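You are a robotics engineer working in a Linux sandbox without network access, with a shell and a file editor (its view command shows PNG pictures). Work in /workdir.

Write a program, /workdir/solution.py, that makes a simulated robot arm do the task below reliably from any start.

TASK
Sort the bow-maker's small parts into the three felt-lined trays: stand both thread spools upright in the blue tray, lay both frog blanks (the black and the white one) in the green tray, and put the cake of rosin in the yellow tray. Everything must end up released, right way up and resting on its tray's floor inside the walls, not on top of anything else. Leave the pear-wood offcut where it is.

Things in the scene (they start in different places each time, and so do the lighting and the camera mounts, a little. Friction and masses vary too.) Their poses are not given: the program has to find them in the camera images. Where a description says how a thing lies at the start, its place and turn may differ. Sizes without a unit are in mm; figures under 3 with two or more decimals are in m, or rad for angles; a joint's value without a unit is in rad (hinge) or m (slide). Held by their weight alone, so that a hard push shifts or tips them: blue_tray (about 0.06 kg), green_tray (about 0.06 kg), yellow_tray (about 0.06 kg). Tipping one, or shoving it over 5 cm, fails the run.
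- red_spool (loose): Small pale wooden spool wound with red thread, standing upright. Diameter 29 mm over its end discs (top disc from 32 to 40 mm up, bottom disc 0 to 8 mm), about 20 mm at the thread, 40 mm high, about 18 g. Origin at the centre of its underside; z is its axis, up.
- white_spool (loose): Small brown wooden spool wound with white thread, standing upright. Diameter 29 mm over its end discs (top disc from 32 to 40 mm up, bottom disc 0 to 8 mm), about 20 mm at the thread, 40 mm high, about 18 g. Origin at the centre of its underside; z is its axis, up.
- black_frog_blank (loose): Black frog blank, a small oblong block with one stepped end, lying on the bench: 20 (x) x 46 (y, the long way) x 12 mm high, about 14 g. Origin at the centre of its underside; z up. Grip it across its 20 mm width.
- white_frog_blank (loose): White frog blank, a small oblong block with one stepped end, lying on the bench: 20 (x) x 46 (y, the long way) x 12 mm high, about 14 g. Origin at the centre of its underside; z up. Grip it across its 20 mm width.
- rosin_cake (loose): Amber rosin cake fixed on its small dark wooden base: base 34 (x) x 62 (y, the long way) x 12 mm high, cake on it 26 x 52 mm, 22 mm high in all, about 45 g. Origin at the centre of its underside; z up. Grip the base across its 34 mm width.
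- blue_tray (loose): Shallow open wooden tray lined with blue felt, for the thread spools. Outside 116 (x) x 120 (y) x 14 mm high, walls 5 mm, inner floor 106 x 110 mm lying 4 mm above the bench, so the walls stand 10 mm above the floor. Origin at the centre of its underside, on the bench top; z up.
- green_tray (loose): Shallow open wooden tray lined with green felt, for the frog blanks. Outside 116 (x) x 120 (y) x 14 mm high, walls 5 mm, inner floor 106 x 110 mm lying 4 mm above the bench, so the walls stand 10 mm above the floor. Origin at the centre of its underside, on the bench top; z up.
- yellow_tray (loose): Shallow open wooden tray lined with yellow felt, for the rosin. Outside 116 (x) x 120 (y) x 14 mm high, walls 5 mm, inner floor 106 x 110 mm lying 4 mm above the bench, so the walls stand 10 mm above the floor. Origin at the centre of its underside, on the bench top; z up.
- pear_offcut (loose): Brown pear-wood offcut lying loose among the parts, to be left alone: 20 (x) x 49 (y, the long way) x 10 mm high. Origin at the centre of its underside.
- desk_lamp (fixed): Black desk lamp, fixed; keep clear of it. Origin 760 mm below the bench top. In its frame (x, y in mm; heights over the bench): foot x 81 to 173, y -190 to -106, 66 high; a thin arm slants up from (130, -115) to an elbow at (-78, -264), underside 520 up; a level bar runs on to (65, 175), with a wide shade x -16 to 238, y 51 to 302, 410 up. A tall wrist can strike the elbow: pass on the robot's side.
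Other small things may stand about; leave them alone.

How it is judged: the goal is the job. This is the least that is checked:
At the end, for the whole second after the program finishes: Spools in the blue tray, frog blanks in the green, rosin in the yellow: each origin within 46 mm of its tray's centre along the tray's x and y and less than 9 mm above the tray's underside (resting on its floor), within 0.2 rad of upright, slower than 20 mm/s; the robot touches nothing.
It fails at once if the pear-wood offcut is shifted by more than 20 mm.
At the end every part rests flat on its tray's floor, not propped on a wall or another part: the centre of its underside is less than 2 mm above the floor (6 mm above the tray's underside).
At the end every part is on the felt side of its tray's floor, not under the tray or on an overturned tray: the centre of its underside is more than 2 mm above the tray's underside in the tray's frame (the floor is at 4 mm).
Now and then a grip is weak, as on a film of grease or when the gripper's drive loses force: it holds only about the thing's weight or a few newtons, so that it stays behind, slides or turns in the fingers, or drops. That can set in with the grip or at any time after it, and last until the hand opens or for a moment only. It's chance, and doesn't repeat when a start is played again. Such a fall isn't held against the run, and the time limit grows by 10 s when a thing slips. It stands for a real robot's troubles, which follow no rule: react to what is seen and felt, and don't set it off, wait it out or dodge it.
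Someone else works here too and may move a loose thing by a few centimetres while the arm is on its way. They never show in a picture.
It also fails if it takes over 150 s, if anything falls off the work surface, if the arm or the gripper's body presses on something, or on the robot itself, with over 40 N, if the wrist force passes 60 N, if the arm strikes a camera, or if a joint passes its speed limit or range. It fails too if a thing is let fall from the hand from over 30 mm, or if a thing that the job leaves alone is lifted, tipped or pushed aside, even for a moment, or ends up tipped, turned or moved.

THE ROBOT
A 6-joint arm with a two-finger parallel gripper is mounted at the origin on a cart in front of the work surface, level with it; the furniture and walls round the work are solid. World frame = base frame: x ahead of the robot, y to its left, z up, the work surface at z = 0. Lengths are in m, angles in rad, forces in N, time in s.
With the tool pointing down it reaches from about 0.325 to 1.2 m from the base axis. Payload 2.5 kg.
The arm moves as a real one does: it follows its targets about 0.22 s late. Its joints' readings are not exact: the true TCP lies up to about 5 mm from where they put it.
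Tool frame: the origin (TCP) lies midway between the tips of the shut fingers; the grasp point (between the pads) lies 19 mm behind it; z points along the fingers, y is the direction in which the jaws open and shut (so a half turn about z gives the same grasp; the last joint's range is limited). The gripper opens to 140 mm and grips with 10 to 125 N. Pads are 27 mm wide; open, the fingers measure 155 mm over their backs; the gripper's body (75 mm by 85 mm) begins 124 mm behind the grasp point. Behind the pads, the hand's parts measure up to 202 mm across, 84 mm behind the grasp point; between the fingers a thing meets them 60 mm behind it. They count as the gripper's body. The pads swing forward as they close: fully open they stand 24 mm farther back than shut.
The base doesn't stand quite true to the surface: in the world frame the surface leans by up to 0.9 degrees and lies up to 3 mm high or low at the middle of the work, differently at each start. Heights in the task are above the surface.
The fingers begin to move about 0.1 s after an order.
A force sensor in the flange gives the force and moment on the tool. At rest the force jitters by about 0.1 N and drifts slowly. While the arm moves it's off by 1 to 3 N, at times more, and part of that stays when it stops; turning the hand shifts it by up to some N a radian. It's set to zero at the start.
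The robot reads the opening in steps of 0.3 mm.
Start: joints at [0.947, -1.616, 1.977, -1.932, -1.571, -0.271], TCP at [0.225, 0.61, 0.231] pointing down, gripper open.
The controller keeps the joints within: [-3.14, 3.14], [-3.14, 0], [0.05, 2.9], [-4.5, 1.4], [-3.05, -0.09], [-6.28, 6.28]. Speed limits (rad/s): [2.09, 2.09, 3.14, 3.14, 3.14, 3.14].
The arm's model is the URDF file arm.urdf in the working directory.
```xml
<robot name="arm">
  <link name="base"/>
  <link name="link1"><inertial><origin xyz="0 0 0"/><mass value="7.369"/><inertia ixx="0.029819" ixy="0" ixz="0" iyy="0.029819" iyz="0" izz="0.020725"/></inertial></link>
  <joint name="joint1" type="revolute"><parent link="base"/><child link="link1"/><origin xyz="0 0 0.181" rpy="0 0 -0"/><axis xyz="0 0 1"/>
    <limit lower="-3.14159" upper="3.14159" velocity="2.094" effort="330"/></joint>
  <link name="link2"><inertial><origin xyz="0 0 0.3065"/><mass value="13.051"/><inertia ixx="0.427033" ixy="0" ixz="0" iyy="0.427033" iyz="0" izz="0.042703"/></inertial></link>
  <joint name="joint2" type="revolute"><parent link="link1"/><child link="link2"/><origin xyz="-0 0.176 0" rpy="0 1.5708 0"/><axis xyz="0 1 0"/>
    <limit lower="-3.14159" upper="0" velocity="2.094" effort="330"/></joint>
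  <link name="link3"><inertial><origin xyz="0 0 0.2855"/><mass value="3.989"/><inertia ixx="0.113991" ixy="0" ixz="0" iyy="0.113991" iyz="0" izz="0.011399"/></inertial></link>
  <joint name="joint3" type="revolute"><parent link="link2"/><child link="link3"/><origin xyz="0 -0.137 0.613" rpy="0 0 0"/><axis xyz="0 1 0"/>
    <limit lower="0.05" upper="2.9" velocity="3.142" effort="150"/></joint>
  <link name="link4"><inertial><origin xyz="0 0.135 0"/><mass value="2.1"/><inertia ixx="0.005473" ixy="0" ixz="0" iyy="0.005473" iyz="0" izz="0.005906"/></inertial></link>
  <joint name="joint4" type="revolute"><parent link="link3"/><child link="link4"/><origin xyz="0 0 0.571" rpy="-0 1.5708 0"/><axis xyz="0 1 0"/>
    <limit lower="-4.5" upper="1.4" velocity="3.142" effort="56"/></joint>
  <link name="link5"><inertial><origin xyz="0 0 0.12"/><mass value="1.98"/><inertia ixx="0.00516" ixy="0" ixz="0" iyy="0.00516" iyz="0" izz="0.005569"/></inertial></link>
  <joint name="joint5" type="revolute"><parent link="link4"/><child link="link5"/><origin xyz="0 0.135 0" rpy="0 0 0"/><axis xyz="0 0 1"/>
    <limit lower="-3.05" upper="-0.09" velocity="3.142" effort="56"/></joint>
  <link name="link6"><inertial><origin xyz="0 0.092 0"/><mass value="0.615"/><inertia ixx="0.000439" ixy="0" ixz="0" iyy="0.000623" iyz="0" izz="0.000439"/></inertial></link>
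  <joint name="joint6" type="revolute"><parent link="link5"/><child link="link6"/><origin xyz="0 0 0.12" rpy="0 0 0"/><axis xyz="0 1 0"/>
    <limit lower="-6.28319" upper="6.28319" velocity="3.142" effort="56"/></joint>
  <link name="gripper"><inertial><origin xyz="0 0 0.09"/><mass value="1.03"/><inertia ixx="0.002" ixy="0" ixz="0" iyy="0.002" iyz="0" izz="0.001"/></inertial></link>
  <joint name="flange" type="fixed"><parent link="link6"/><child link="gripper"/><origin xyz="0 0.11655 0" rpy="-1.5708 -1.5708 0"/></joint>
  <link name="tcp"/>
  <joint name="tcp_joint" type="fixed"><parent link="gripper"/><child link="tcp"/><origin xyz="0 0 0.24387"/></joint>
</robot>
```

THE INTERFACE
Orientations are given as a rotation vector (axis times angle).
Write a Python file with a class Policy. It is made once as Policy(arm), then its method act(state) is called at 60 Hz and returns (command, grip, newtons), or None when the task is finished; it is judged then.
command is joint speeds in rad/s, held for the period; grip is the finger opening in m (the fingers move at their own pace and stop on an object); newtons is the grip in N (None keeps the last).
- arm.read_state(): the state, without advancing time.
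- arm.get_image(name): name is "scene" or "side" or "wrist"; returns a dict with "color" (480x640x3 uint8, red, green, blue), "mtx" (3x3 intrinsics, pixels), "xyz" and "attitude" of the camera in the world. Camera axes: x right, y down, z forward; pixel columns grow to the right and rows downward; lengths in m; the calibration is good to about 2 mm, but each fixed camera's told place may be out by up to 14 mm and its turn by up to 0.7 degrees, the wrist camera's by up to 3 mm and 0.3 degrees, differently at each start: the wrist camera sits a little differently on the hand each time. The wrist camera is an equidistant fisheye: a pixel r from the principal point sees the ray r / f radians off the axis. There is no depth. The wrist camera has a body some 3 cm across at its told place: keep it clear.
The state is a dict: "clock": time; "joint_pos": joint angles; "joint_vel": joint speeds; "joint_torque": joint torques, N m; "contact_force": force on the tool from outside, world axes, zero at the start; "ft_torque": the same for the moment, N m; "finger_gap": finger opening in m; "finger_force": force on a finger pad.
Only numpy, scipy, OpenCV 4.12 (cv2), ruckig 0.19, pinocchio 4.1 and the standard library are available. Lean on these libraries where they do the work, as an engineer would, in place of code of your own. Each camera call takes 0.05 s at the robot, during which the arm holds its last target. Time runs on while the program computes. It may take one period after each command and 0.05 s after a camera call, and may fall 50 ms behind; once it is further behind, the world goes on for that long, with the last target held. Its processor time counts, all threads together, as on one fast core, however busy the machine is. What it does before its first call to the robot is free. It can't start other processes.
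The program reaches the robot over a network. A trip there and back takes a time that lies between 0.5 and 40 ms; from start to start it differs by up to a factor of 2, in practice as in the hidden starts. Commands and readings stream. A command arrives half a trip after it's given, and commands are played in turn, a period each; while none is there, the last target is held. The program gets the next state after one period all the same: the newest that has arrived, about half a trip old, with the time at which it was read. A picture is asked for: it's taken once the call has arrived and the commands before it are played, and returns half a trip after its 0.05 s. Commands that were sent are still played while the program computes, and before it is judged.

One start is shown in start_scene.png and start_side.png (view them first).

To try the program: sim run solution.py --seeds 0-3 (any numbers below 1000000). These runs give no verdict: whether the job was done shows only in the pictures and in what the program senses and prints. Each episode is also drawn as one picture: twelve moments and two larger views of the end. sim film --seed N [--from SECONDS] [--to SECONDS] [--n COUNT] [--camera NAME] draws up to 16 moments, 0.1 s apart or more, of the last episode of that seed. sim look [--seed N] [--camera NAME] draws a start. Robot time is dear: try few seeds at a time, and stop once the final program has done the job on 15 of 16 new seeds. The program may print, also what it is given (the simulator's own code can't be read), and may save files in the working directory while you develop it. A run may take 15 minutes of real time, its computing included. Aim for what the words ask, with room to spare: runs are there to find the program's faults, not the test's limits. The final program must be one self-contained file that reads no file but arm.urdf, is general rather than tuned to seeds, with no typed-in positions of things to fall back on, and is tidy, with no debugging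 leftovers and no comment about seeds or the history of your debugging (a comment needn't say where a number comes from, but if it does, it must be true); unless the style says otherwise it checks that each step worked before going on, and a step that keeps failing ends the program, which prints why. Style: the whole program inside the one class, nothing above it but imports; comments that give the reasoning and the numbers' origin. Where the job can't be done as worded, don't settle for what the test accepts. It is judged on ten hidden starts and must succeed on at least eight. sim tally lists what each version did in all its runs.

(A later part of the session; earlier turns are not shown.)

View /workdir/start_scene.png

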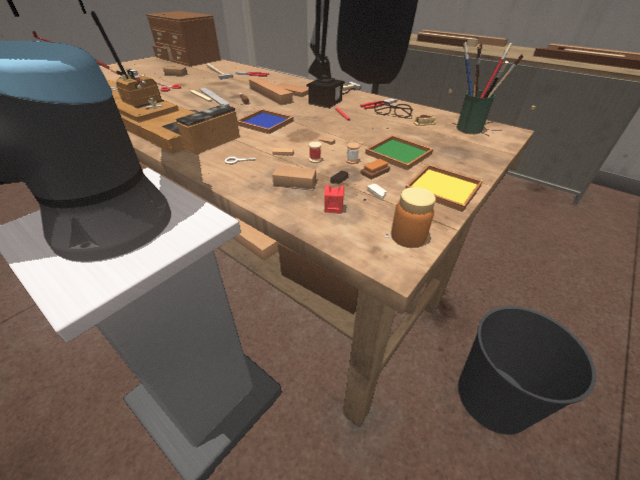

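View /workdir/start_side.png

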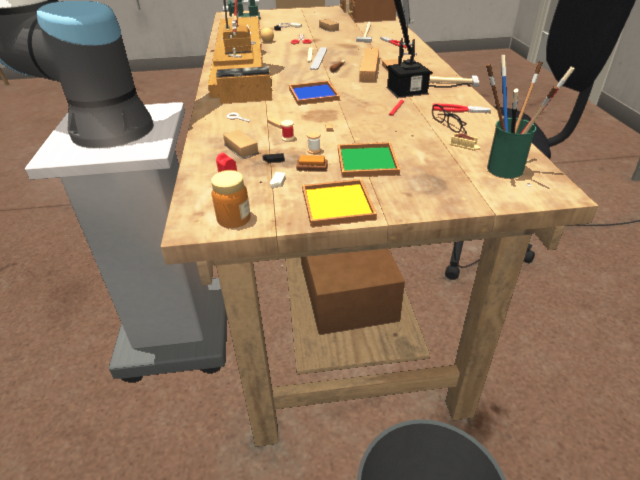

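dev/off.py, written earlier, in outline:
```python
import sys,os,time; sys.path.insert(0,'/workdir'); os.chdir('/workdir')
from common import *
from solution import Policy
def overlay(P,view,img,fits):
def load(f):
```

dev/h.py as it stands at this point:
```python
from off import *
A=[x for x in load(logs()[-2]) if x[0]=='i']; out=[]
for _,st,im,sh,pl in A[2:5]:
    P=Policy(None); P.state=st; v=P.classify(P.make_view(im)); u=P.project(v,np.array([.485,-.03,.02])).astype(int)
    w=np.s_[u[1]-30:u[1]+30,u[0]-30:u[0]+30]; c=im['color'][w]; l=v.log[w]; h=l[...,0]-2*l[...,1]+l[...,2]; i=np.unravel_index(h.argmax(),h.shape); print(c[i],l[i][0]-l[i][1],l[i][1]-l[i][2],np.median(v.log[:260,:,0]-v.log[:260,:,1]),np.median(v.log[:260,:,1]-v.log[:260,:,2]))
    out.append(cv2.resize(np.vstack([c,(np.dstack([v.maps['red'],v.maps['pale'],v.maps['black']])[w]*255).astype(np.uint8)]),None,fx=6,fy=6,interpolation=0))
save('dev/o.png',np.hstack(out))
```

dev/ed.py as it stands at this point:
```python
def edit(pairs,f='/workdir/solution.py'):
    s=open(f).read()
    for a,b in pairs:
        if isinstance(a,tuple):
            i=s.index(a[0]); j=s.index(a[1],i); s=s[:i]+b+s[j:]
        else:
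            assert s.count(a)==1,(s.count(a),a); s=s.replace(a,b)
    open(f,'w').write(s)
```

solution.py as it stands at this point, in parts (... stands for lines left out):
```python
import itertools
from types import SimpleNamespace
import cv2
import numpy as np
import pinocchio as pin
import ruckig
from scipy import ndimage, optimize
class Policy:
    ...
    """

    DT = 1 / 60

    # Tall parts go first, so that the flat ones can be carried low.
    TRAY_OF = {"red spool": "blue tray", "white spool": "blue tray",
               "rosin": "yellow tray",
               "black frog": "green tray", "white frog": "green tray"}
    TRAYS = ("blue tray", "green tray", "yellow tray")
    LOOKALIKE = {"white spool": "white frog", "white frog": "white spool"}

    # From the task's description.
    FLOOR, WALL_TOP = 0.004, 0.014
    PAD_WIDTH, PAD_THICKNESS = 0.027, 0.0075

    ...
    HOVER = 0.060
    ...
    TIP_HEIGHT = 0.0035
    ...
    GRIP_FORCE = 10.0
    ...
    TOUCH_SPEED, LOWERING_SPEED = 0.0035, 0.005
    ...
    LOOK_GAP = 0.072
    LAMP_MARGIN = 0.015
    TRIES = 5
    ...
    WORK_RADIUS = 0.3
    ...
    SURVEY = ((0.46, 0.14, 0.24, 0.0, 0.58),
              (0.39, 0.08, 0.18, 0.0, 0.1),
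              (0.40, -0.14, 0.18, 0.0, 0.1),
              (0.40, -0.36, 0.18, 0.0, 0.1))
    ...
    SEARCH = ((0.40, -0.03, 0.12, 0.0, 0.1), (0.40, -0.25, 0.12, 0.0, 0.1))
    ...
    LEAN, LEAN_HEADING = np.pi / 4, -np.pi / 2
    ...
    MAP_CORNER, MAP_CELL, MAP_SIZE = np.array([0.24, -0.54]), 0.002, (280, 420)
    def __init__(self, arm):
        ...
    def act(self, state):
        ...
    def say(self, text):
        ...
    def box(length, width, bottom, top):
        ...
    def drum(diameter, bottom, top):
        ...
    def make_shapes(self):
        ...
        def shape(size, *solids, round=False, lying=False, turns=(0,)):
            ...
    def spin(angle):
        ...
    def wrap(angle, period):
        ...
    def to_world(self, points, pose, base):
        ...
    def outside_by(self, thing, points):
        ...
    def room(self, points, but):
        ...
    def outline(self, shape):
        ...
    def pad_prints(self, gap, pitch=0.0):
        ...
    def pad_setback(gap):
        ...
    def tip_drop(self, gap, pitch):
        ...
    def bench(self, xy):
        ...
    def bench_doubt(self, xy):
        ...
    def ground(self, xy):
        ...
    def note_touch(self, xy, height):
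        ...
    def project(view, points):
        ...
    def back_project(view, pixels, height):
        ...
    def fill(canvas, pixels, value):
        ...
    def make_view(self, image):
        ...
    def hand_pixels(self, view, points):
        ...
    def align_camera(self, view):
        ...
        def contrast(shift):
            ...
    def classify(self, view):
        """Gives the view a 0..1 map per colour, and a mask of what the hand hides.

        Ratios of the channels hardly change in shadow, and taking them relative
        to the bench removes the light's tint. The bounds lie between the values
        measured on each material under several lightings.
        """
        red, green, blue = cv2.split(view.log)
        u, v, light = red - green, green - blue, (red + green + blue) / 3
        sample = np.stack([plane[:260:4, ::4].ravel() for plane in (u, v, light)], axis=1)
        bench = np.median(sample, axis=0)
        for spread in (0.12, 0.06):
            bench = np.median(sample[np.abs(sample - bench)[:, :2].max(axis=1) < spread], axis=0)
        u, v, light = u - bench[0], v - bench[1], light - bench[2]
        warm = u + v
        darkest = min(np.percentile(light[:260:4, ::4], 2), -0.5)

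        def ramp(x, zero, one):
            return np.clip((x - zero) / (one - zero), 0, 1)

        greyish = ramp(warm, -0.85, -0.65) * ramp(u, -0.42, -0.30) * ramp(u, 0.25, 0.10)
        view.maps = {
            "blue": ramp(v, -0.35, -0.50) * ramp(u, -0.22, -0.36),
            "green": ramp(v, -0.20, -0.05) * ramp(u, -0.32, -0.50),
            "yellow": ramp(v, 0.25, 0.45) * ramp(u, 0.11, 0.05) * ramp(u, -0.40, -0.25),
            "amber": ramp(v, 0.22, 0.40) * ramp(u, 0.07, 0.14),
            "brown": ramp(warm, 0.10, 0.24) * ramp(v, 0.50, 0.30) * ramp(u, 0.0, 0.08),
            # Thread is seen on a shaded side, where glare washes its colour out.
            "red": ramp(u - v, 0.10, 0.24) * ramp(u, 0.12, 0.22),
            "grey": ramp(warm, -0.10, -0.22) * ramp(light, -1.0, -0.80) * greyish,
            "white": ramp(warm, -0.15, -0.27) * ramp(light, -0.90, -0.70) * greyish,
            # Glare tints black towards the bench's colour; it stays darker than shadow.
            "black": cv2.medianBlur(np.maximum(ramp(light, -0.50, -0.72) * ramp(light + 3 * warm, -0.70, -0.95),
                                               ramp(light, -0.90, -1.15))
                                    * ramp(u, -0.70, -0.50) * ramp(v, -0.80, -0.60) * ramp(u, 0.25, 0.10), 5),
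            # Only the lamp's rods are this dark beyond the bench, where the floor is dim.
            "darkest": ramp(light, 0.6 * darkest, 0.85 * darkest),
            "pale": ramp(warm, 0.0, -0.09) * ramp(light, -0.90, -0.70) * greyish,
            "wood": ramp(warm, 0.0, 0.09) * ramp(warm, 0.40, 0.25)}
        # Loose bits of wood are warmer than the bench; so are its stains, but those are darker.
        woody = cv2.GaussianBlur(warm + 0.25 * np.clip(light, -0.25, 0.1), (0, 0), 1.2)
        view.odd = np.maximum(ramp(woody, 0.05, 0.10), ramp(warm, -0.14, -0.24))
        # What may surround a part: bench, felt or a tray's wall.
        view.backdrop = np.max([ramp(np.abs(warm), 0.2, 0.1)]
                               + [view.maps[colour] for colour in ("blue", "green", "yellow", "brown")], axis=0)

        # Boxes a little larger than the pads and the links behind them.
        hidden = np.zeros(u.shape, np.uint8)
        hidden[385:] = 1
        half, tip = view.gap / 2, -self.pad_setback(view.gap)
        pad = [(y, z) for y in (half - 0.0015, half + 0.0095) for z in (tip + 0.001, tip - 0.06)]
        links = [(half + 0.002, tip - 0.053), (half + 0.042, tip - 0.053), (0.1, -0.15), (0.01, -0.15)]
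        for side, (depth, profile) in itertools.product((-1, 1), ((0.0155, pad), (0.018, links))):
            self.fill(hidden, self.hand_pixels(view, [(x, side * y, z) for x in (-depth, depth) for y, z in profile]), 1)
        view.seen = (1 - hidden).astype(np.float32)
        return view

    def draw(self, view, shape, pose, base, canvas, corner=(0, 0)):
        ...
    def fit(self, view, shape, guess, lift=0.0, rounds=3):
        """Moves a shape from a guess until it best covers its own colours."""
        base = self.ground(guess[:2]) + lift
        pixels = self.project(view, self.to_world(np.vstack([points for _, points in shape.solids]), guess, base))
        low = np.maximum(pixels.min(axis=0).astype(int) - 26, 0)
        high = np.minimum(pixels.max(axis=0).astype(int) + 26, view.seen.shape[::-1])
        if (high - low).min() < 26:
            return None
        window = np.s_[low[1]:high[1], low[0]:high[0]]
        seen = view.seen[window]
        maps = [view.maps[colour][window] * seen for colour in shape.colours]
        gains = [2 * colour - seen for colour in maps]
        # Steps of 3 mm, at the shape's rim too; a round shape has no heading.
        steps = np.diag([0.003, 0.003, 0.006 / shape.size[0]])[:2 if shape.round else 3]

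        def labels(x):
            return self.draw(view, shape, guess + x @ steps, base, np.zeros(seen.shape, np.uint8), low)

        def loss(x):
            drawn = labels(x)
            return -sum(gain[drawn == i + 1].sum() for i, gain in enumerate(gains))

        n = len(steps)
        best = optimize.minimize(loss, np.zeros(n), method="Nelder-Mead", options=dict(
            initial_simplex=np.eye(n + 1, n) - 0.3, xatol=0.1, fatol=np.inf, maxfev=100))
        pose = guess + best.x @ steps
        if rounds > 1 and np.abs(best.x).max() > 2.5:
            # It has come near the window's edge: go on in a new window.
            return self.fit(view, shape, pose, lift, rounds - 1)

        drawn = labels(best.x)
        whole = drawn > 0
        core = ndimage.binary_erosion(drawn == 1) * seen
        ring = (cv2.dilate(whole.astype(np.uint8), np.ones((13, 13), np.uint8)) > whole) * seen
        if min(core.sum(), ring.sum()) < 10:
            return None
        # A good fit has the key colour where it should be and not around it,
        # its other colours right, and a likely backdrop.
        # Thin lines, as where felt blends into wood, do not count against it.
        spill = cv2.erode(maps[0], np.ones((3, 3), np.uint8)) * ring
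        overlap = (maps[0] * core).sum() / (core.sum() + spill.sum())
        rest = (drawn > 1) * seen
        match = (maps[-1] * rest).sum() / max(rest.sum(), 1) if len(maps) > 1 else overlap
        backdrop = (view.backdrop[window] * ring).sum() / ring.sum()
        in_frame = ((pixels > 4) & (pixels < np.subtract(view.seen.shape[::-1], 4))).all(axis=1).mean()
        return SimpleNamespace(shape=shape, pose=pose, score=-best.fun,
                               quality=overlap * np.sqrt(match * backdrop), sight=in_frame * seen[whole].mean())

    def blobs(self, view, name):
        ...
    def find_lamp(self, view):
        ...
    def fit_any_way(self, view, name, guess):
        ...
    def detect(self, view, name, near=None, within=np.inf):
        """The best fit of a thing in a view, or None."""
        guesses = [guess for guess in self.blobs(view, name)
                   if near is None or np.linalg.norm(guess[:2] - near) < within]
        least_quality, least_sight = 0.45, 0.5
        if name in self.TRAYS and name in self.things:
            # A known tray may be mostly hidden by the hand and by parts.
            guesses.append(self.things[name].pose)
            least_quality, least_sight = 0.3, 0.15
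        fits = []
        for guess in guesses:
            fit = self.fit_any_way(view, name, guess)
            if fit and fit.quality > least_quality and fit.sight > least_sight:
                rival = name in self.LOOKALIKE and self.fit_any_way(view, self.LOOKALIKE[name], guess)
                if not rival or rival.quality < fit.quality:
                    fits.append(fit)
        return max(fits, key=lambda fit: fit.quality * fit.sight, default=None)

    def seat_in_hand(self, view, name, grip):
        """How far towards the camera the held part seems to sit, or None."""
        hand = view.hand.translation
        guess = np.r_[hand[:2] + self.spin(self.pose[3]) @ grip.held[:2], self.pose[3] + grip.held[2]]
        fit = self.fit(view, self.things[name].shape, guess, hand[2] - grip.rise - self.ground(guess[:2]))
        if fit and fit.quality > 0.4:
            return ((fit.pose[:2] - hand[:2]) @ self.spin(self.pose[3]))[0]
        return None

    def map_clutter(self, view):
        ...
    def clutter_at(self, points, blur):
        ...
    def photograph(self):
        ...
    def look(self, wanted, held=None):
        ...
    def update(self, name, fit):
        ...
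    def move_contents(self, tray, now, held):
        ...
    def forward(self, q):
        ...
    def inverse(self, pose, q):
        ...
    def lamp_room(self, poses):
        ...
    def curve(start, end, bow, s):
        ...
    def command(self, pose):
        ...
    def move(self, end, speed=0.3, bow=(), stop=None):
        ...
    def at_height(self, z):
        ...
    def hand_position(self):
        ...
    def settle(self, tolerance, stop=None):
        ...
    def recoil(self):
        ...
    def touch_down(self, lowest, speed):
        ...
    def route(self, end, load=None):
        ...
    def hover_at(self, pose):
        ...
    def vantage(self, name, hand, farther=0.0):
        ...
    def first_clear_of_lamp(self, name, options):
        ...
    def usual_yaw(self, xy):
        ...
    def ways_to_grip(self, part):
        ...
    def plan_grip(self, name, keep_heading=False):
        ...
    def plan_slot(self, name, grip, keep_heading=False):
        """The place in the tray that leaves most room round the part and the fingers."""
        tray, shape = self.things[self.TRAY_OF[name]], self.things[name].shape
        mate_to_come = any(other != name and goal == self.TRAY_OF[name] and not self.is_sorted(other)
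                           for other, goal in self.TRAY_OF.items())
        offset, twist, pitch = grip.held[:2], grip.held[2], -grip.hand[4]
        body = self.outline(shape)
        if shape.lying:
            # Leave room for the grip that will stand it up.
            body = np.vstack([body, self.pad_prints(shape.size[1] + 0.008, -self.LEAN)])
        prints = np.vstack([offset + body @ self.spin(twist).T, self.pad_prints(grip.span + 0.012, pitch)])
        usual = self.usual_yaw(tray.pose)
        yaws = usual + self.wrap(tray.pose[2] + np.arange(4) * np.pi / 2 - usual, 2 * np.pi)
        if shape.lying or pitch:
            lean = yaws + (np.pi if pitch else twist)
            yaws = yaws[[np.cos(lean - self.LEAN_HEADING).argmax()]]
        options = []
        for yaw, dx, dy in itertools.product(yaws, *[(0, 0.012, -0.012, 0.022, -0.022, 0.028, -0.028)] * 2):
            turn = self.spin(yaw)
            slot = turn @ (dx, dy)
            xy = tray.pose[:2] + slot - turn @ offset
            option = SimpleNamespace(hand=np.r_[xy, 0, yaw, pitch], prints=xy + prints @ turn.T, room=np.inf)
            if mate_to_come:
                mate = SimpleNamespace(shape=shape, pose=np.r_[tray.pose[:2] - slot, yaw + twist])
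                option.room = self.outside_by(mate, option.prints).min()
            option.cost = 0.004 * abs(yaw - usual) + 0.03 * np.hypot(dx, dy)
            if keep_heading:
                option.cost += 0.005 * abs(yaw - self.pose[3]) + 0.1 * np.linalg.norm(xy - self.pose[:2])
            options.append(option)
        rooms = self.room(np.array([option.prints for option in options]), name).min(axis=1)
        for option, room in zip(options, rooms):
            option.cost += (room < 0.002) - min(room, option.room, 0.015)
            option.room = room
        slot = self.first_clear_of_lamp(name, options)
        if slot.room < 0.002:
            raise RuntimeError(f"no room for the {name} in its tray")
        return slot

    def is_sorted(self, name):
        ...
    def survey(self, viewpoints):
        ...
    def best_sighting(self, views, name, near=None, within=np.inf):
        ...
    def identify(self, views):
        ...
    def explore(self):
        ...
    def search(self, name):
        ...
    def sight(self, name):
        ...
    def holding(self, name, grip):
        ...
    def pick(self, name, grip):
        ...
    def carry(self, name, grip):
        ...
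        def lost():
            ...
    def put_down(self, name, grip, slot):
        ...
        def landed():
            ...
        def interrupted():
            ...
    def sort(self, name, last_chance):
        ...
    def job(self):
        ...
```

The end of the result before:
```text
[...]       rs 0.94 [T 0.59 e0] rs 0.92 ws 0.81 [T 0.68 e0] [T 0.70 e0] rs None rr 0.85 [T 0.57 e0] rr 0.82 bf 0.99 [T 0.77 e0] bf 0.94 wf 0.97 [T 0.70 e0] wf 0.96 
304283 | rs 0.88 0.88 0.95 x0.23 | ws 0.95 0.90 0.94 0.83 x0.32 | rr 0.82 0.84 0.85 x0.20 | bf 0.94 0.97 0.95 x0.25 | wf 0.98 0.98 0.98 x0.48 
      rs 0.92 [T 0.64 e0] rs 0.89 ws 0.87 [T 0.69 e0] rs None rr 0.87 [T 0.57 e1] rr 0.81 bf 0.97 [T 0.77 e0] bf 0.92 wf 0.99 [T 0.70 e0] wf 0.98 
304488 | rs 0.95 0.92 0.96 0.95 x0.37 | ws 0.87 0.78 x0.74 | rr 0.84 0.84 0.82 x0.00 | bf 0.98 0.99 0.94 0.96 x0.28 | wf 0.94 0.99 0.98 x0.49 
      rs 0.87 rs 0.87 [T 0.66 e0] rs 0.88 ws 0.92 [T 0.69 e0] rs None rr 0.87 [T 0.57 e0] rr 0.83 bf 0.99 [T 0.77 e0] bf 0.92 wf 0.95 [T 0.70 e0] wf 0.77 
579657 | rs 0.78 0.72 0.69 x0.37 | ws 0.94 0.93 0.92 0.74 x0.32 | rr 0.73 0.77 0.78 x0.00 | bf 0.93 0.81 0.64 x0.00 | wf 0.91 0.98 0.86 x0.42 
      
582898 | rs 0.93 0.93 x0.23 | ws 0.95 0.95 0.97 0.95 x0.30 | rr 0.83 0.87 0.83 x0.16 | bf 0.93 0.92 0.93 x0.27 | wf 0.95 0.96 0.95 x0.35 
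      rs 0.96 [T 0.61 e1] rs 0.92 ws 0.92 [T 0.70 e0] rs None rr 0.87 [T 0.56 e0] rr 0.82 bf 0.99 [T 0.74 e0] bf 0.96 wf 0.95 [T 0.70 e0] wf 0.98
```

```bash
cd /workdir; cat > dev/h.py <<'E'
from off import *
out=[]
for key,n in (('304488','white spool'),('204991','black frog')):
  I=[x for x in load([f for f in logs() if key in f][0]) if x[0]=='i']
  for _,st,im,sh,pl in I[1:5]:
    P=Policy(None); P.state=st; v=P.classify(P.make_view(im))
    for g in P.blobs(v,n):
        f=P.fit_any_way(v,n,g)
        if f and f.quality>.24 and np.linalg.norm(g[:2]-(.52,-.15))<.33 and f.sight>.5:
            u=P.project(v,np.r_[f.pose[:2],.01]).astype(int).clip(40,600); w=np.s_[u[1]-40:u[1]+40,u[0]-40:u[0]+40]; l=v.log[u[1],u[0]]
            print(n,f.pose,f.quality,im['color'][u[1],u[0]],l[0]-l[2]-np.median(v.log[:260,:,0]-v.log[:260,:,2]),l.mean()-np.median(v.log[:260].mean(-1)))
            out.append(cv2.resize(np.vstack([im['color'][w],(np.dstack([v.maps['wood'],v.maps['grey'],v.maps['black']])[w]*255).astype(np.uint8)]),None,fx=3,fy=3,interpolation=0))
save('dev/o.png',np.hstack(out))
E
python3 dev/h.py
```

View /workdir/dev/o.png

```text
white spool [ 0.55335678 -0.22898819  1.56885009] 0.6682127 [216 207 158] -0.23359323 0.34915257
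white spool [0.29737353 0.01174374 2.65304787] 0.3252453 [143 111  77] 0.06128645 -0.30259132
white spool [ 0.40840881 -0.14510153  3.04810545] 0.85977703 [150 139 121] -0.24489498 -0.24679613
white spool [ 0.55293267 -0.22564808  3.04134461] 0.74947685 [222 211 162] -0.24427462 0.29055452
white spool [ 0.40694981 -0.1430741   0.16115543] 0.79050094 [179 134  84] 0.15158439 -0.015066147
black frog [ 0.44585061 -0.14329408  3.228598  ] 0.25137722 [81 65 50] -0.09035206 -0.6426892
black frog [ 0.44364502 -0.14029152  3.15089552] 0.4676356 [81 69 50] -0.080346346 -0.62780905
black frog [ 0.44213042 -0.14014856  3.30005542] 0.9164742 [55 46 43] -0.27079868 -0.91501045
```

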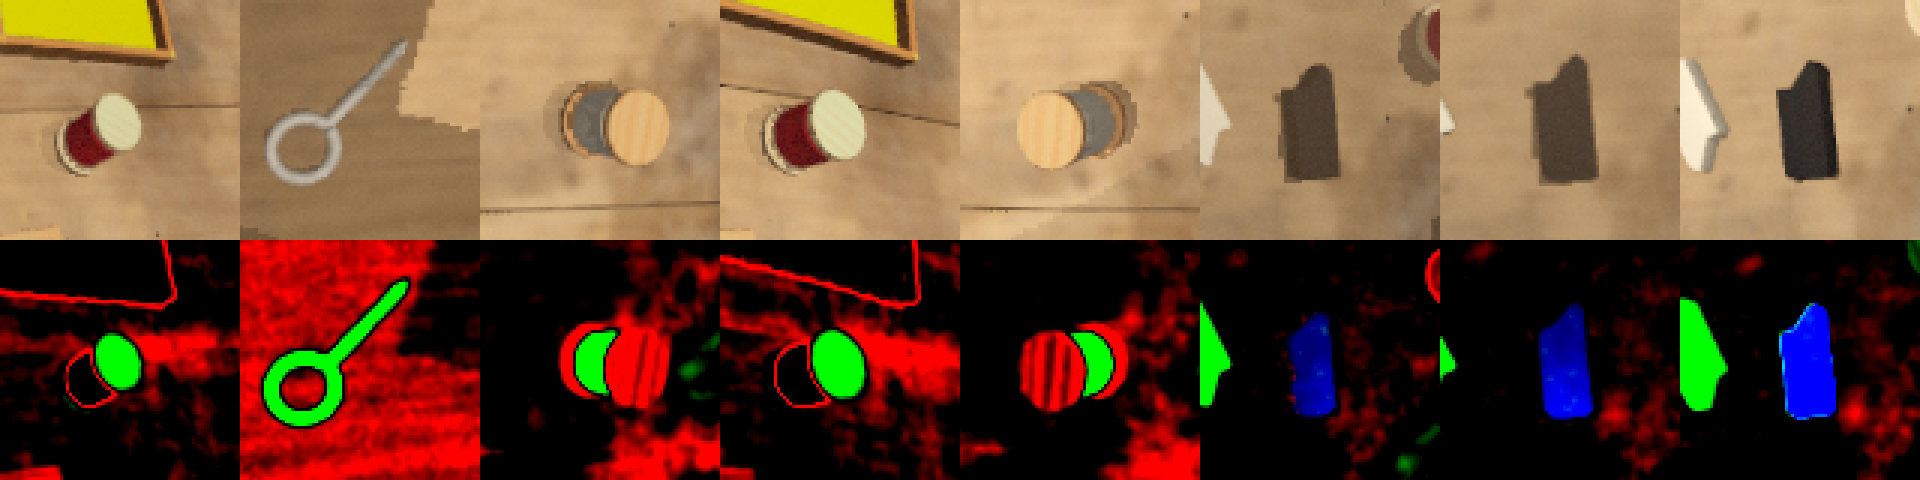

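```bash
cd /workdir; cat > dev/e10.py <<'E'
from ed import edit
edit([
(("            # Glare tints black","            # Only the lamp's rods"),'''            "black": cv2.medianBlur(dark * ramp(u, -0.70, -0.50) * ramp(v, -0.80, -0.60) * ramp(u, 0.25, 0.10), 5),
'''),
("        view.maps = {\n",'''        # Glare can lift black to a shadow's brightness. It then is still less warm
        # than a shadow, and much darker than its surroundings.
        around = cv2.medianBlur((50 * (light[::2, ::2] + 3)).clip(0, 255).astype(np.uint8), 41)
        around = cv2.resize(around, light.shape[::-1]).astype(np.float32) / 50 - 3
        dark = np.max([ramp(light, -0.90, -1.15),
                       ramp(light, -0.50, -0.72) * ramp(light + 3 * warm, -0.70, -0.95),
                       ramp(light - around, -0.35, -0.50) * ramp(warm, -0.01, -0.06)], axis=0)
        view.maps = {
'''),
("        spill = cv2.erode(maps[0], np.ones((3, 3), np.uint8)) * ring\n","        rest = (drawn > 1) * seen\n        spill = cv2.erode(maps[0], np.ones((3, 3), np.uint8)) * (ring + rest)\n"),
("        rest = (drawn > 1) * seen\n        match","        match"),
("""            if fit and fit.quality > least_quality and fit.sight > least_sight:
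""","""            if fit and fit.quality > least_quality and fit.sight > least_sight and not self.is_taken(name, fit):
"""),
("    def seat_in_hand(",'''    def is_taken(self, name, fit):
        """A part that has never been lifted cannot be where another part is."""
        return name in self.TRAY_OF and name not in self.handled and any(
            self.outside_by(self.things[other], fit.pose[:2]) < 0.8 * fit.shape.size[1] / 2
            for other in self.TRAY_OF if other != name and other in self.things and self.things[other].quality > fit.quality)

    def seat_in_hand('''),
])
E
cd dev; python3 e10.py; cd ..; OMP_NUM_THREADS=1 OPENBLAS_NUM_THREADS=1 python3 dev/replay.py 4 | cut -c1-200
cat > dev/x_drop.py <<'E'
    # fault injection: let go mid-carry, once per part
    dropped=()
    def holding(s,name,grip):
        h=super().holding(name,grip)
        if h and name not in s.dropped and name in ('red spool','rosin','white frog'):
            d=s.outside_by(s.things[s.TRAY_OF[name]],s.hand_position()[:2])
            if d<{'red spool':0.0,'rosin':.03,'white frog':.003}[name] and abs(s.state['joint_vel']).max()>.05:
                s.dropped+=(name,); s.t_drop=s.state['clock']; s.gap=grip.span+.004; s.say('INJECT drop '+name)
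        if getattr(s,'t_drop',None) and s.state['clock']>s.t_drop+.22: s.gap=0.; s.t_drop=None
        return h
E
cat > dev/x_tip.py <<'E'
    # fault injection: knock the white spool over before starting
    def explore(s):
        yield from super().explore()
        n='white spool'; g=yield from s.sight(n); p=s.things[n].pose[:2].copy()
        a=max(np.arange(0,6.28,.3),key=lambda a:min(s.room(p+np.outer([-.035,.03,.05,.07],[np.cos(a),np.sin(a)]),n).min(),.04)-.05*s.clutter_at(p+np.outer([-.035,.03,.05,.07],[np.cos(a),np.sin(a)]),.01).max())
        d=np.array([np.cos(a),np.sin(a)]); yaw=s.wrap(a+np.pi/2,np.pi); s.say('INJECT tip towards %.0f'%np.degrees(a))
        yield from s.move(np.r_[p-.032*d,.06,yaw,0]); s.gap=0.
        yield from s.settle(.001)
        yield from s.move(np.r_[p-.032*d,.034,yaw,0],.1)
        yield from s.move(np.r_[p+.015*d,.036,yaw,0],.25)
        s.handled.add(n)
        s.TRAY_OF={k:s.TRAY_OF[k] for k in s.TRAY_OF}
    def is_sorted(s,n): return n not in ('red spool','white spool') or super().is_sorted(n)
E
(cat solution.py dev/tail.py dev/x_drop.py > dev/dr.py; cat solution.py dev/tail.py dev/x_tip.py > dev/tp.py)
sim run dev/tp.py --seeds 11-12 > dev/out3.txt; cut -c1-200 dev/out3.txt
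```

```text
204991 | rs 0.91 0.94 x0.34 | ws 0.88 0.74 x0.23 | rr 0.93 0.77 0.84 0.85 x0.18 | bf 0.67 0.93 0.96 x0.19 | wf 0.88 0.98 0.91 x0.26 
      rs 0.79 [T 0.58 e0] rs 0.76 ws 0.81 [T 0.60 e1] ws 0.67 rr 0.75 [T 0.59 e1] rr 0.69 bf 0.94 [T 0.75 e1] bf 0.97 wf 0.95 [T 0.69 e1] wf 0.95 ws 0.66 ws None ws None ws None wf 0.99 [T 0.74 e1] wf
815920 | rs 0.94 0.93 0.94 0.92 x0.35 | ws 0.91 0.87 0.89 x0.27 | rr 0.83 0.89 0.85 x0.00 | bf 0.84 0.96 0.98 x0.30 | wf 0.96 0.92 0.99 0.98 x0.47 
      rs 0.77 [T 0.60 e1] rs 0.86 ws 0.90 [T 0.66 e0] rs None rr 0.85 [T 0.58 e0] rr 0.66 bf 0.97 [T 0.75 e0] bf 0.92 wf 0.93 [T 0.70 e0] wf 0.99 
816192 | rs 0.93 0.97 x0.21 | ws 0.74 0.84 x0.22 | rr 0.84 0.85 0.81 x0.17 | bf 0.96 0.98 0.99 x0.37 | wf 0.93 0.88 0.97 0.97 x0.50 
      
303983 | rs 0.86 0.94 x0.35 | ws 0.94 0.88 x0.30 | rr 0.89 0.86 0.87 0.84 x0.16 | bf 0.98 0.98 0.96 x0.17 | wf 0.98 0.95 0.98 0.94 x0.19 
      rs 0.89 [T 0.61 e0] rs 0.85 ws 0.95 [T 0.70 e0] rs 0.71 rr 0.86 [T 0.57 e0] rr 0.82 bf 0.99 [T 0.76 e0] bf 0.95 wf 0.92 [T 0.70 e0] wf 0.89 
304150 | rs 0.93 0.97 x0.21 | ws 0.74 0.84 x0.22 | rr 0.84 0.85 0.81 x0.17 | bf 0.96 0.98 0.99 x0.37 | wf 0.93 0.88 0.97 0.97 x0.50 
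      rs 0.94 [T 0.59 e0] rs 0.92 ws 0.81 [T 0.68 e0] [T 0.70 e0] rs None rr 0.85 [T 0.57 e0] rr 0.82 bf 0.99 [T 0.77 e0] bf 0.94 wf 0.97 [T 0.70 e0] wf 0.96 
304283 | rs 0.88 0.88 0.95 x0.22 | ws 0.95 0.90 0.94 0.83 x0.32 | rr 0.82 0.84 0.85 x0.19 | bf 0.98 0.99 0.98 x0.32 | wf 0.98 0.98 0.98 x0.48 
      rs 0.92 [T 0.64 e0] rs 0.89 ws 0.87 [T 0.69 e0] rs None rr 0.87 [T 0.56 e0] rr 0.81 bf 0.98 [T 0.77 e0] bf 0.92 wf 0.99 [T 0.70 e0] wf 0.98 
304488 | rs 0.95 0.92 0.96 0.95 x0.35 | ws 0.87 0.78 x0.72 | rr 0.84 0.84 0.82 x0.00 | bf 0.99 0.99 0.96 0.98 x0.37 | wf 0.94 0.99 0.98 x0.49 
      rs 0.87 rs 0.87 [T 0.66 e0] rs 0.88 ws 0.92 [T 0.69 e0] rs None rr 0.87 [T 0.57 e0] rr 0.83 bf 0.99 [T 0.76 e0] bf 0.92 wf 0.95 [T 0.70 e0] wf 0.77 
579657 | rs 0.78 0.72 0.69 x0.35 | ws 0.94 0.93 0.92 0.74 x0.31 | rr 0.73 0.77 0.78 x0.00 | bf 0.93 0.88 0.92 x0.28 | wf 0.91 0.98 0.86 x0.42 
      
582898 | rs 0.93 0.93 x0.22 | ws 0.95 0.95 0.97 0.95 x0.28 | rr 0.83 0.87 0.83 x0.15 | bf 0.98 0.99 0.99 x0.00 | wf 0.95 0.96 0.95 x0.35 
      rs 0.96 [T 0.60 e1] rs 0.92 ws 0.92 [T 0.70 e0] rs None rr 0.87 [T 0.56 e0] rr 0.82 bf 1.00 [T 0.74 e0] bf 0.96 wf 0.95 [T 0.70 e0] wf 0.98 
seed 11: ran (48.13 s, 1.23 s of it while the program computed)
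  peaks (forces smoothed over 0.04 s; joint_speed as a share of its limit): {'wrist_N': 29.18, 'joint_speed': 0.52}
  printed:
    dev/log/1799220199508.pkl
       7.3 s     cam [ 2.5 -1.7  0.2] lamp [592. -12. 530.] blue tray(524 107 q0.86) green tray(541 -384 q0.91) yellow tray(681 -185 q0.90) red spool(413 -264 q0.96) white spool(440 9 q0.91) rosin(483
      10.7 s     look white spool(443 11 97 q0.91 s1.00)
      10.7 s  INJECT tip towards 138
      15.8 s     look red spool(413 -265 94 q0.92 s1.00)
      15.8 s     pick red spool yaw 0 gap 45 cost 0.00 doubtful False
      22.0 s     touch -3.1 doubt 10.3
      23.0 s     gap 26.0 F 9.7
      27.0 s     look blue tray(523 108 173 q0.79 s0.82)
      27.0 s     seat -1.0 -> -1.1 room 18.5
      31.1 s     touch -2.4 doubt 8.1
      32.9 s     look red spool(501 111 87 q0.86 s1.00)
      32.9 s  the red spool is in its tray
      34.2 s     look white spool(426 23 90 q0.93 s1.00)
      35.1 s     look white spool(426 23 96 q0.95 s1.00)
      35.1 s     pick white spool yaw 0 gap 45 cost 0.00 doubtful False
      38.2 s     touch -0.1 doubt 2.1
      39.2 s     gap 26.9 F 9.8
      42.3 s     look blue tray(526 107 83 q0.66 s0.62)
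      42.3 s     seat 0.0 -> -0.3 room 5.0
      44.8 s     touch 0.1 doubt 2.1
      46.6 s     look white spool(541 127 89 q0.83 s1.00)
      46.6 s  the white spool is in its tray
      46.6 s  all five parts are in their trays
seed 12: ran (50.19 s, 1.21 s of it while the program computed)
  peaks (forces smoothed over 0.04 s; joint_speed as a share of its limit): {'wrist_N': 14.06, 'joint_speed': 0.57}
  printed:
    dev/log/1799220199781.pkl
       7.2 s     cam [-0.9 -0.1  3.2] lamp [599. -16. 530.] blue tray(498 -351 q0.88) green tray(624 -182 q0.94) yellow tray(477 128 q0.91) red spool(394 -207 q0.93) white spool(476 29 q0.92) rosin(42
      10.8 s     look white spool(478 24 156 q0.90 s1.00)
      10.8 s  INJECT tip towards 0
      17.1 s     look red spool(394 -209 108 q0.92 s1.00)
      17.1 s     pick red spool yaw 10 gap 45 cost 0.09 doubtful False
      22.2 s     touch 0.4 doubt 10.0
      23.1 s     gap 26.3 F 9.8
      25.9 s     look blue tray(497 -352 85 q0.67 s0.55)
      25.9 s     seat 0.1 -> 0.5 room 16.5
      28.5 s     touch 2.0 doubt 4.7
      30.2 s     look red spool(519 -354 91 q0.89 s1.00)
      30.2 s  the red spool is in its tray
      32.4 s     look FAILED white spool
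      33.2 s     look white spool(513 24 2 q0.86 s0.74)
      35.2 s     look white spool(513 23 34 q0.91 s1.00)
      35.2 s     pick white spool yaw -60 gap 45 cost 0.18 doubtful False
      39.1 s     touch 0.3 doubt 5.6
      40.1 s     gap 26.9 F 9.8
      43.9 s     look blue tray(494 -351 175 q0.67 s0.78)
      43.9 s     seat 0.3 -> -0.0 room 17.8
      46.9 s     touch -3.2 doubt 1.8
      48.7 s     look white spool(473 -350 92 q0.85 s1.00)
      48.7 s  the white spool is in its tray
      48.7 s  all five parts are in their trays
seed 11 drawn, picture: /workdir/pics/film_24_11.png
seed 12 drawn, picture: /workdir/pics/film_24_12.png
2 run
```

```bash
cd /workdir; python3 - <<'E'
import sys; sys.path.insert(0,'dev')
from ed import edit
edit([("option.cost += (room < 0.002) - min(room, option.room, 0.015)","option.cost += 5 * max(0, 0.007 - room) - min(room, option.room, 0.015)")])
E
cat > dev/x_tip.py <<'E'
    # fault injection: let the white spool go while tilted
    def explore(s):
        yield from super().explore()
        n='white spool'; g=yield from s.sight(n); yield from s.pick(n,g); p=s.pose.copy()
        p[2]=.05; yield from s.move(p,.1); p[4]=-.95; p[2]=.03; p[0]-=.02; yield from s.move(p,.2); yield from s.settle(.002)
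        s.holding(n,g); s.say('INJECT top towards %.0f'%np.degrees(p[3])); s.gap=.05; yield from s.settle(.002)
        p[2]=.07; yield from s.move(p,.1)
    def is_sorted(s,n): return n not in ('red spool','white spool') or super().is_sorted(n)
E
(cat solution.py dev/tail.py dev/x_drop.py > dev/dr.py; cat solution.py dev/tail.py dev/x_tip.py > dev/tp.py)
sim run dev/tp.py --seeds 5-6 > dev/out3.txt 2>&1; sim run dev/dr.py --seeds 13-14 > dev/out4.txt 2>&1; cut -c1-200 dev/out3.txt;  grep -v -E 'touch|gap [0-9.]+ F' dev/out4.txt | cut -c1-200
```

```text
seed 5: stopped at 20.50 s: the arm or the gripper's body pressed on something with over 40 N (arm wrist1 on desk_lamp_c11) (20.5 s, 0.7 s of it while the program computed)
  peaks (forces smoothed over 0.04 s; joint_speed as a share of its limit): {'wrist_N': 20.12, 'joint_speed': 0.42}
  printed:
    dev/log/1799220581359.pkl
       7.2 s     cam [-2.3 -1.2  0.2] lamp [595. -13. 530.] blue tray(462 -400 q0.81) green tray(510 95 q0.92) yellow tray(621 -279 q0.87) red spool(504 -135 q0.97) white spool(428 -48 q0.84) rosin(40
      10.5 s     look white spool(430 -49 100 q0.79 s1.00)
      10.5 s     pick white spool yaw 0 gap 45 cost 0.00 doubtful False
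      15.9 s     touch -1.0 doubt 10.1
      16.9 s     gap 26.3 F 9.8
      19.9 s  INJECT top towards 0
seed 6: ran (58.26 s, 1.76 s of it while the program computed)
  peaks (forces smoothed over 0.04 s; joint_speed as a share of its limit): {'wrist_N': 16.63, 'joint_speed': 0.42}
  printed:
    dev/log/1799220581356.pkl
       7.3 s     cam [ 0.2 -1.3  3.6] lamp [599. -17. 530.] blue tray(480 -402 q0.88) green tray(477 114 q0.91) yellow tray(626 -210 q0.89) red spool(494 -299 q0.95) white spool(521 -218 q0.94) rosin(
      10.3 s     look white spool(519 -220 99 q0.88 s1.00)
      10.3 s     pick white spool yaw 0 gap 45 cost 0.00 doubtful False
      15.0 s     touch 1.2 doubt 9.5
      16.0 s     gap 26.6 F 9.8
      19.0 s  INJECT top towards 0
      21.8 s     look red spool(492 -299 70 q0.91 s1.00)
      21.8 s     pick red spool yaw -30 gap 45 cost 0.04 doubtful False
      25.0 s     touch -0.0 doubt 2.8
      26.0 s     gap 27.2 F 9.8
      28.4 s     look blue tray(480 -404 268 q0.64 s0.57)
      28.4 s     seat 0.5 -> 0.3 room 16.5
      31.3 s     touch -0.7 doubt 3.0
      33.0 s     look red spool(502 -405 97 q0.91 s1.00)
      33.0 s  the red spool is in its tray
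      34.5 s     look white spool(523 -219 361 q0.88 s1.00 LYING)
      34.5 s     pick white spool yaw 1 gap 45 cost 2.00 doubtful False
      37.3 s     touch -0.0 doubt 1.8
      38.3 s     gap 25.1 F 9.5
      41.5 s     look blue tray(479 -403 269 q0.40 s0.83)
      41.5 s     seat 5.1 -> 4.8 room 3.0
      43.8 s     touch 0.0 doubt 1.9
      45.3 s     look white spool(457 -381 270 q0.70 s1.00 LYING)
      45.3 s  the white spool is not yet in its tray
      46.0 s     look white spool(458 -381 270 q0.71 s1.00 LYING)
      46.0 s     pick white spool yaw -90 gap 37 cost 0.72 doubtful False
      50.6 s     gap 26.0 F 10.7
      55.7 s     look blue tray(506 -424 211 q0.44 s0.19)
      56.8 s     look FAILED blue tray
      56.8 s  giving up: the blue tray is not in sight
seed 5 drawn, picture: /workdir/pics/film_26_5.png
seed 6 drawn, picture: /workdir/pics/film_26_6.png
2 run
seed 13: ran (101.0 s, 1.84 s of it while the program computed)
  peaks (forces smoothed over 0.04 s; joint_speed as a share of its limit): {'wrist_N': 21.88, 'joint_speed': 0.56}; upsets: ['red_spool was moved 32 mm at 3.5 s']
  printed:
    dev/log/1799220901560.pkl
       7.3 s     cam [-0.1 -2.1  2.7] lamp [599. -18. 530.] blue tray(499 -377 q0.80) green tray(618 -225 q0.88) yellow tray(480 120 q0.92) red spool(423 -21 q0.93) white spool(499 -177 q0.90) rosin(4
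      10.6 s     look red spool(421 -21 101 q0.94 s1.00)
      10.6 s     pick red spool yaw 0 gap 45 cost 0.00 doubtful False
      19.9 s  INJECT drop red spool
      20.6 s     look blue tray(496 -378 357 q0.83 s0.42)
      20.6 s  the red spool slipped from the fingers
      21.4 s     look red spool(477 -389 242 q0.84 s1.00 LYING)
      21.4 s  the red spool is not yet in its tray
      22.9 s     look white spool(499 -178 101 q0.91 s1.00)
      22.9 s     pick white spool yaw 0 gap 45 cost 0.00 doubtful False
      30.7 s     look blue tray(498 -379 447 q0.51 s0.53)
      30.7 s     seat -0.5 -> -0.7 room 10.5
      35.4 s     look white spool(526 -382 95 q0.70 s1.00)
      35.4 s  the white spool is in its tray
      37.5 s     look rosin(470 -84 130 q0.83 s1.00)
      37.5 s     pick rosin yaw -50 gap 50 cost 0.07 doubtful False
      43.0 s  INJECT drop rosin
      43.5 s  the rosin slipped from the fingers
      45.1 s     look rosin(474 83 6 q0.75 s1.00)
      45.1 s  the rosin is in its tray
      47.2 s     look black frog(507 -269 136 q0.97 s1.00)
      47.2 s     pick black frog yaw -44 gap 36 cost 0.06 doubtful False
      53.0 s     look green tray(617 -225 172 q0.77 s0.61)
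      53.0 s     seat -0.3 -> 0.6 room 7.5
      57.4 s     look black frog(620 -204 173 q0.94 s1.00)
      57.4 s  the black frog is in its tray
      58.9 s     look white frog(438 -210 174 q0.94 s1.00)
      58.9 s     pick white frog yaw -6 gap 36 cost 0.01 doubtful False
      64.1 s  INJECT drop white frog
      64.7 s     look green tray(616 -226 172 q0.82 s0.54)
      64.7 s  the white frog slipped from the fingers
      66.1 s     look white frog(598 -262 167 q0.97 s1.00)
      66.1 s  the white frog is in its tray
      67.8 s     look red spool(476 -390 243 q0.82 s1.00 LYING)
      67.8 s     pick red spool yaw -27 gap 52 cost 1.84 doubtful False
      73.1 s     look blue tray(498 -379 87 q0.61 s0.82)
      73.1 s     seat -0.2 -> 0.9 room 5.0
      76.7 s     look red spool(476 -378 267 q0.83 s1.00 LYING)
      76.7 s  the red spool is not yet in its tray
      78.5 s     look red spool(475 -379 267 q0.86 s1.00 LYING)
      78.5 s     pick red spool yaw -93 gap 37 cost 0.68 doubtful False
      88.0 s     look blue tray(497 -381 86 q0.54 s0.36)
      88.0 s     seat None -> -0.9 room 3.0
      99.4 s     look red spool(474 -381 4 q0.91 s1.00)
      99.4 s  the red spool is in its tray
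      99.4 s  all five parts are in their trays
seed 14: ran (78.98 s, 1.53 s of it while the program computed)
  peaks (forces smoothed over 0.04 s; joint_speed as a share of its limit): {'wrist_N': 23.06, 'joint_speed': 0.57}
  printed:
    dev/log/1799220901399.pkl
       7.2 s     cam [ 1.4 -0.9  1.6] lamp [596. -13. 530.] blue tray(624 -237 q0.75) green tray(491 -384 q0.86) yellow tray(523 88 q0.90) red spool(460 -73 q0.94) white spool(451 -5 q0.88) rosin(459 
      10.4 s     look red spool(461 -76 96 q0.82 s1.00)
      10.4 s     pick red spool yaw 0 gap 45 cost 0.00 doubtful False
      20.0 s  INJECT drop red spool
      20.6 s     look blue tray(619 -240 187 q0.33 s0.40)
      20.6 s  the red spool slipped from the fingers
      21.5 s     look red spool(647 -206 447 q0.62 s1.00 LYING)
      21.5 s  the red spool is not yet in its tray
      23.5 s     look white spool(453 -8 146 q0.90 s1.00)
      23.5 s     pick white spool yaw 50 gap 45 cost 0.09 doubtful False
      31.0 s     look blue tray(620 -239 367 q0.47 s0.81)
      31.0 s     seat -0.5 -> -0.7 room 18.5
      35.6 s     look white spool(597 -241 99 q0.51 s1.00)
      35.6 s  the white spool is in its tray
      37.3 s     look rosin(456 -248 135 q0.65 s1.00)
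      37.3 s     pick rosin yaw -45 gap 50 cost 0.06 doubtful False
      43.8 s  INJECT drop rosin
      44.5 s     look yellow tray(523 86 84 q0.77 s0.58)
      44.5 s  the rosin slipped from the fingers
      45.7 s     look FAILED rosin
      45.7 s  the rosin is not yet in its tray
      47.3 s     look black frog(528 -131 19 q0.90 s1.00)
      47.3 s     pick black frog yaw 19 gap 36 cost 0.03 doubtful False
      53.2 s     look green tray(490 -386 94 q0.73 s0.59)
      53.2 s     seat -1.5 -> -1.6 room 9.5
      56.7 s     look black frog(487 -363 5 q0.96 s1.00)
      56.7 s  the black frog is in its tray
      58.2 s     look white frog(432 -177 14 q0.97 s1.00)
      58.2 s     pick white frog yaw 14 gap 36 cost 0.04 doubtful False
      63.5 s  INJECT drop white frog
      64.2 s     look green tray(487 -386 184 q0.77 s0.53)
      64.2 s  the white frog slipped from the fingers
      65.5 s     look white frog(474 -366 353 q0.72 s0.98)
      65.5 s  the white frog is not yet in its tray
      68.5 s     look red spool(647 -206 448 q0.70 s1.00 LYING)
      68.5 s     pick red spool yaw -182 gap 56 cost 5.37 doubtful True
      77.5 s     look FAILED blue tray
      77.5 s  giving up: the blue tray is not in sight
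seed 13 drawn, picture: /workdir/pics/film_28_13.png
seed 14 drawn, picture: /workdir/pics/film_28_14.png
2 run
```

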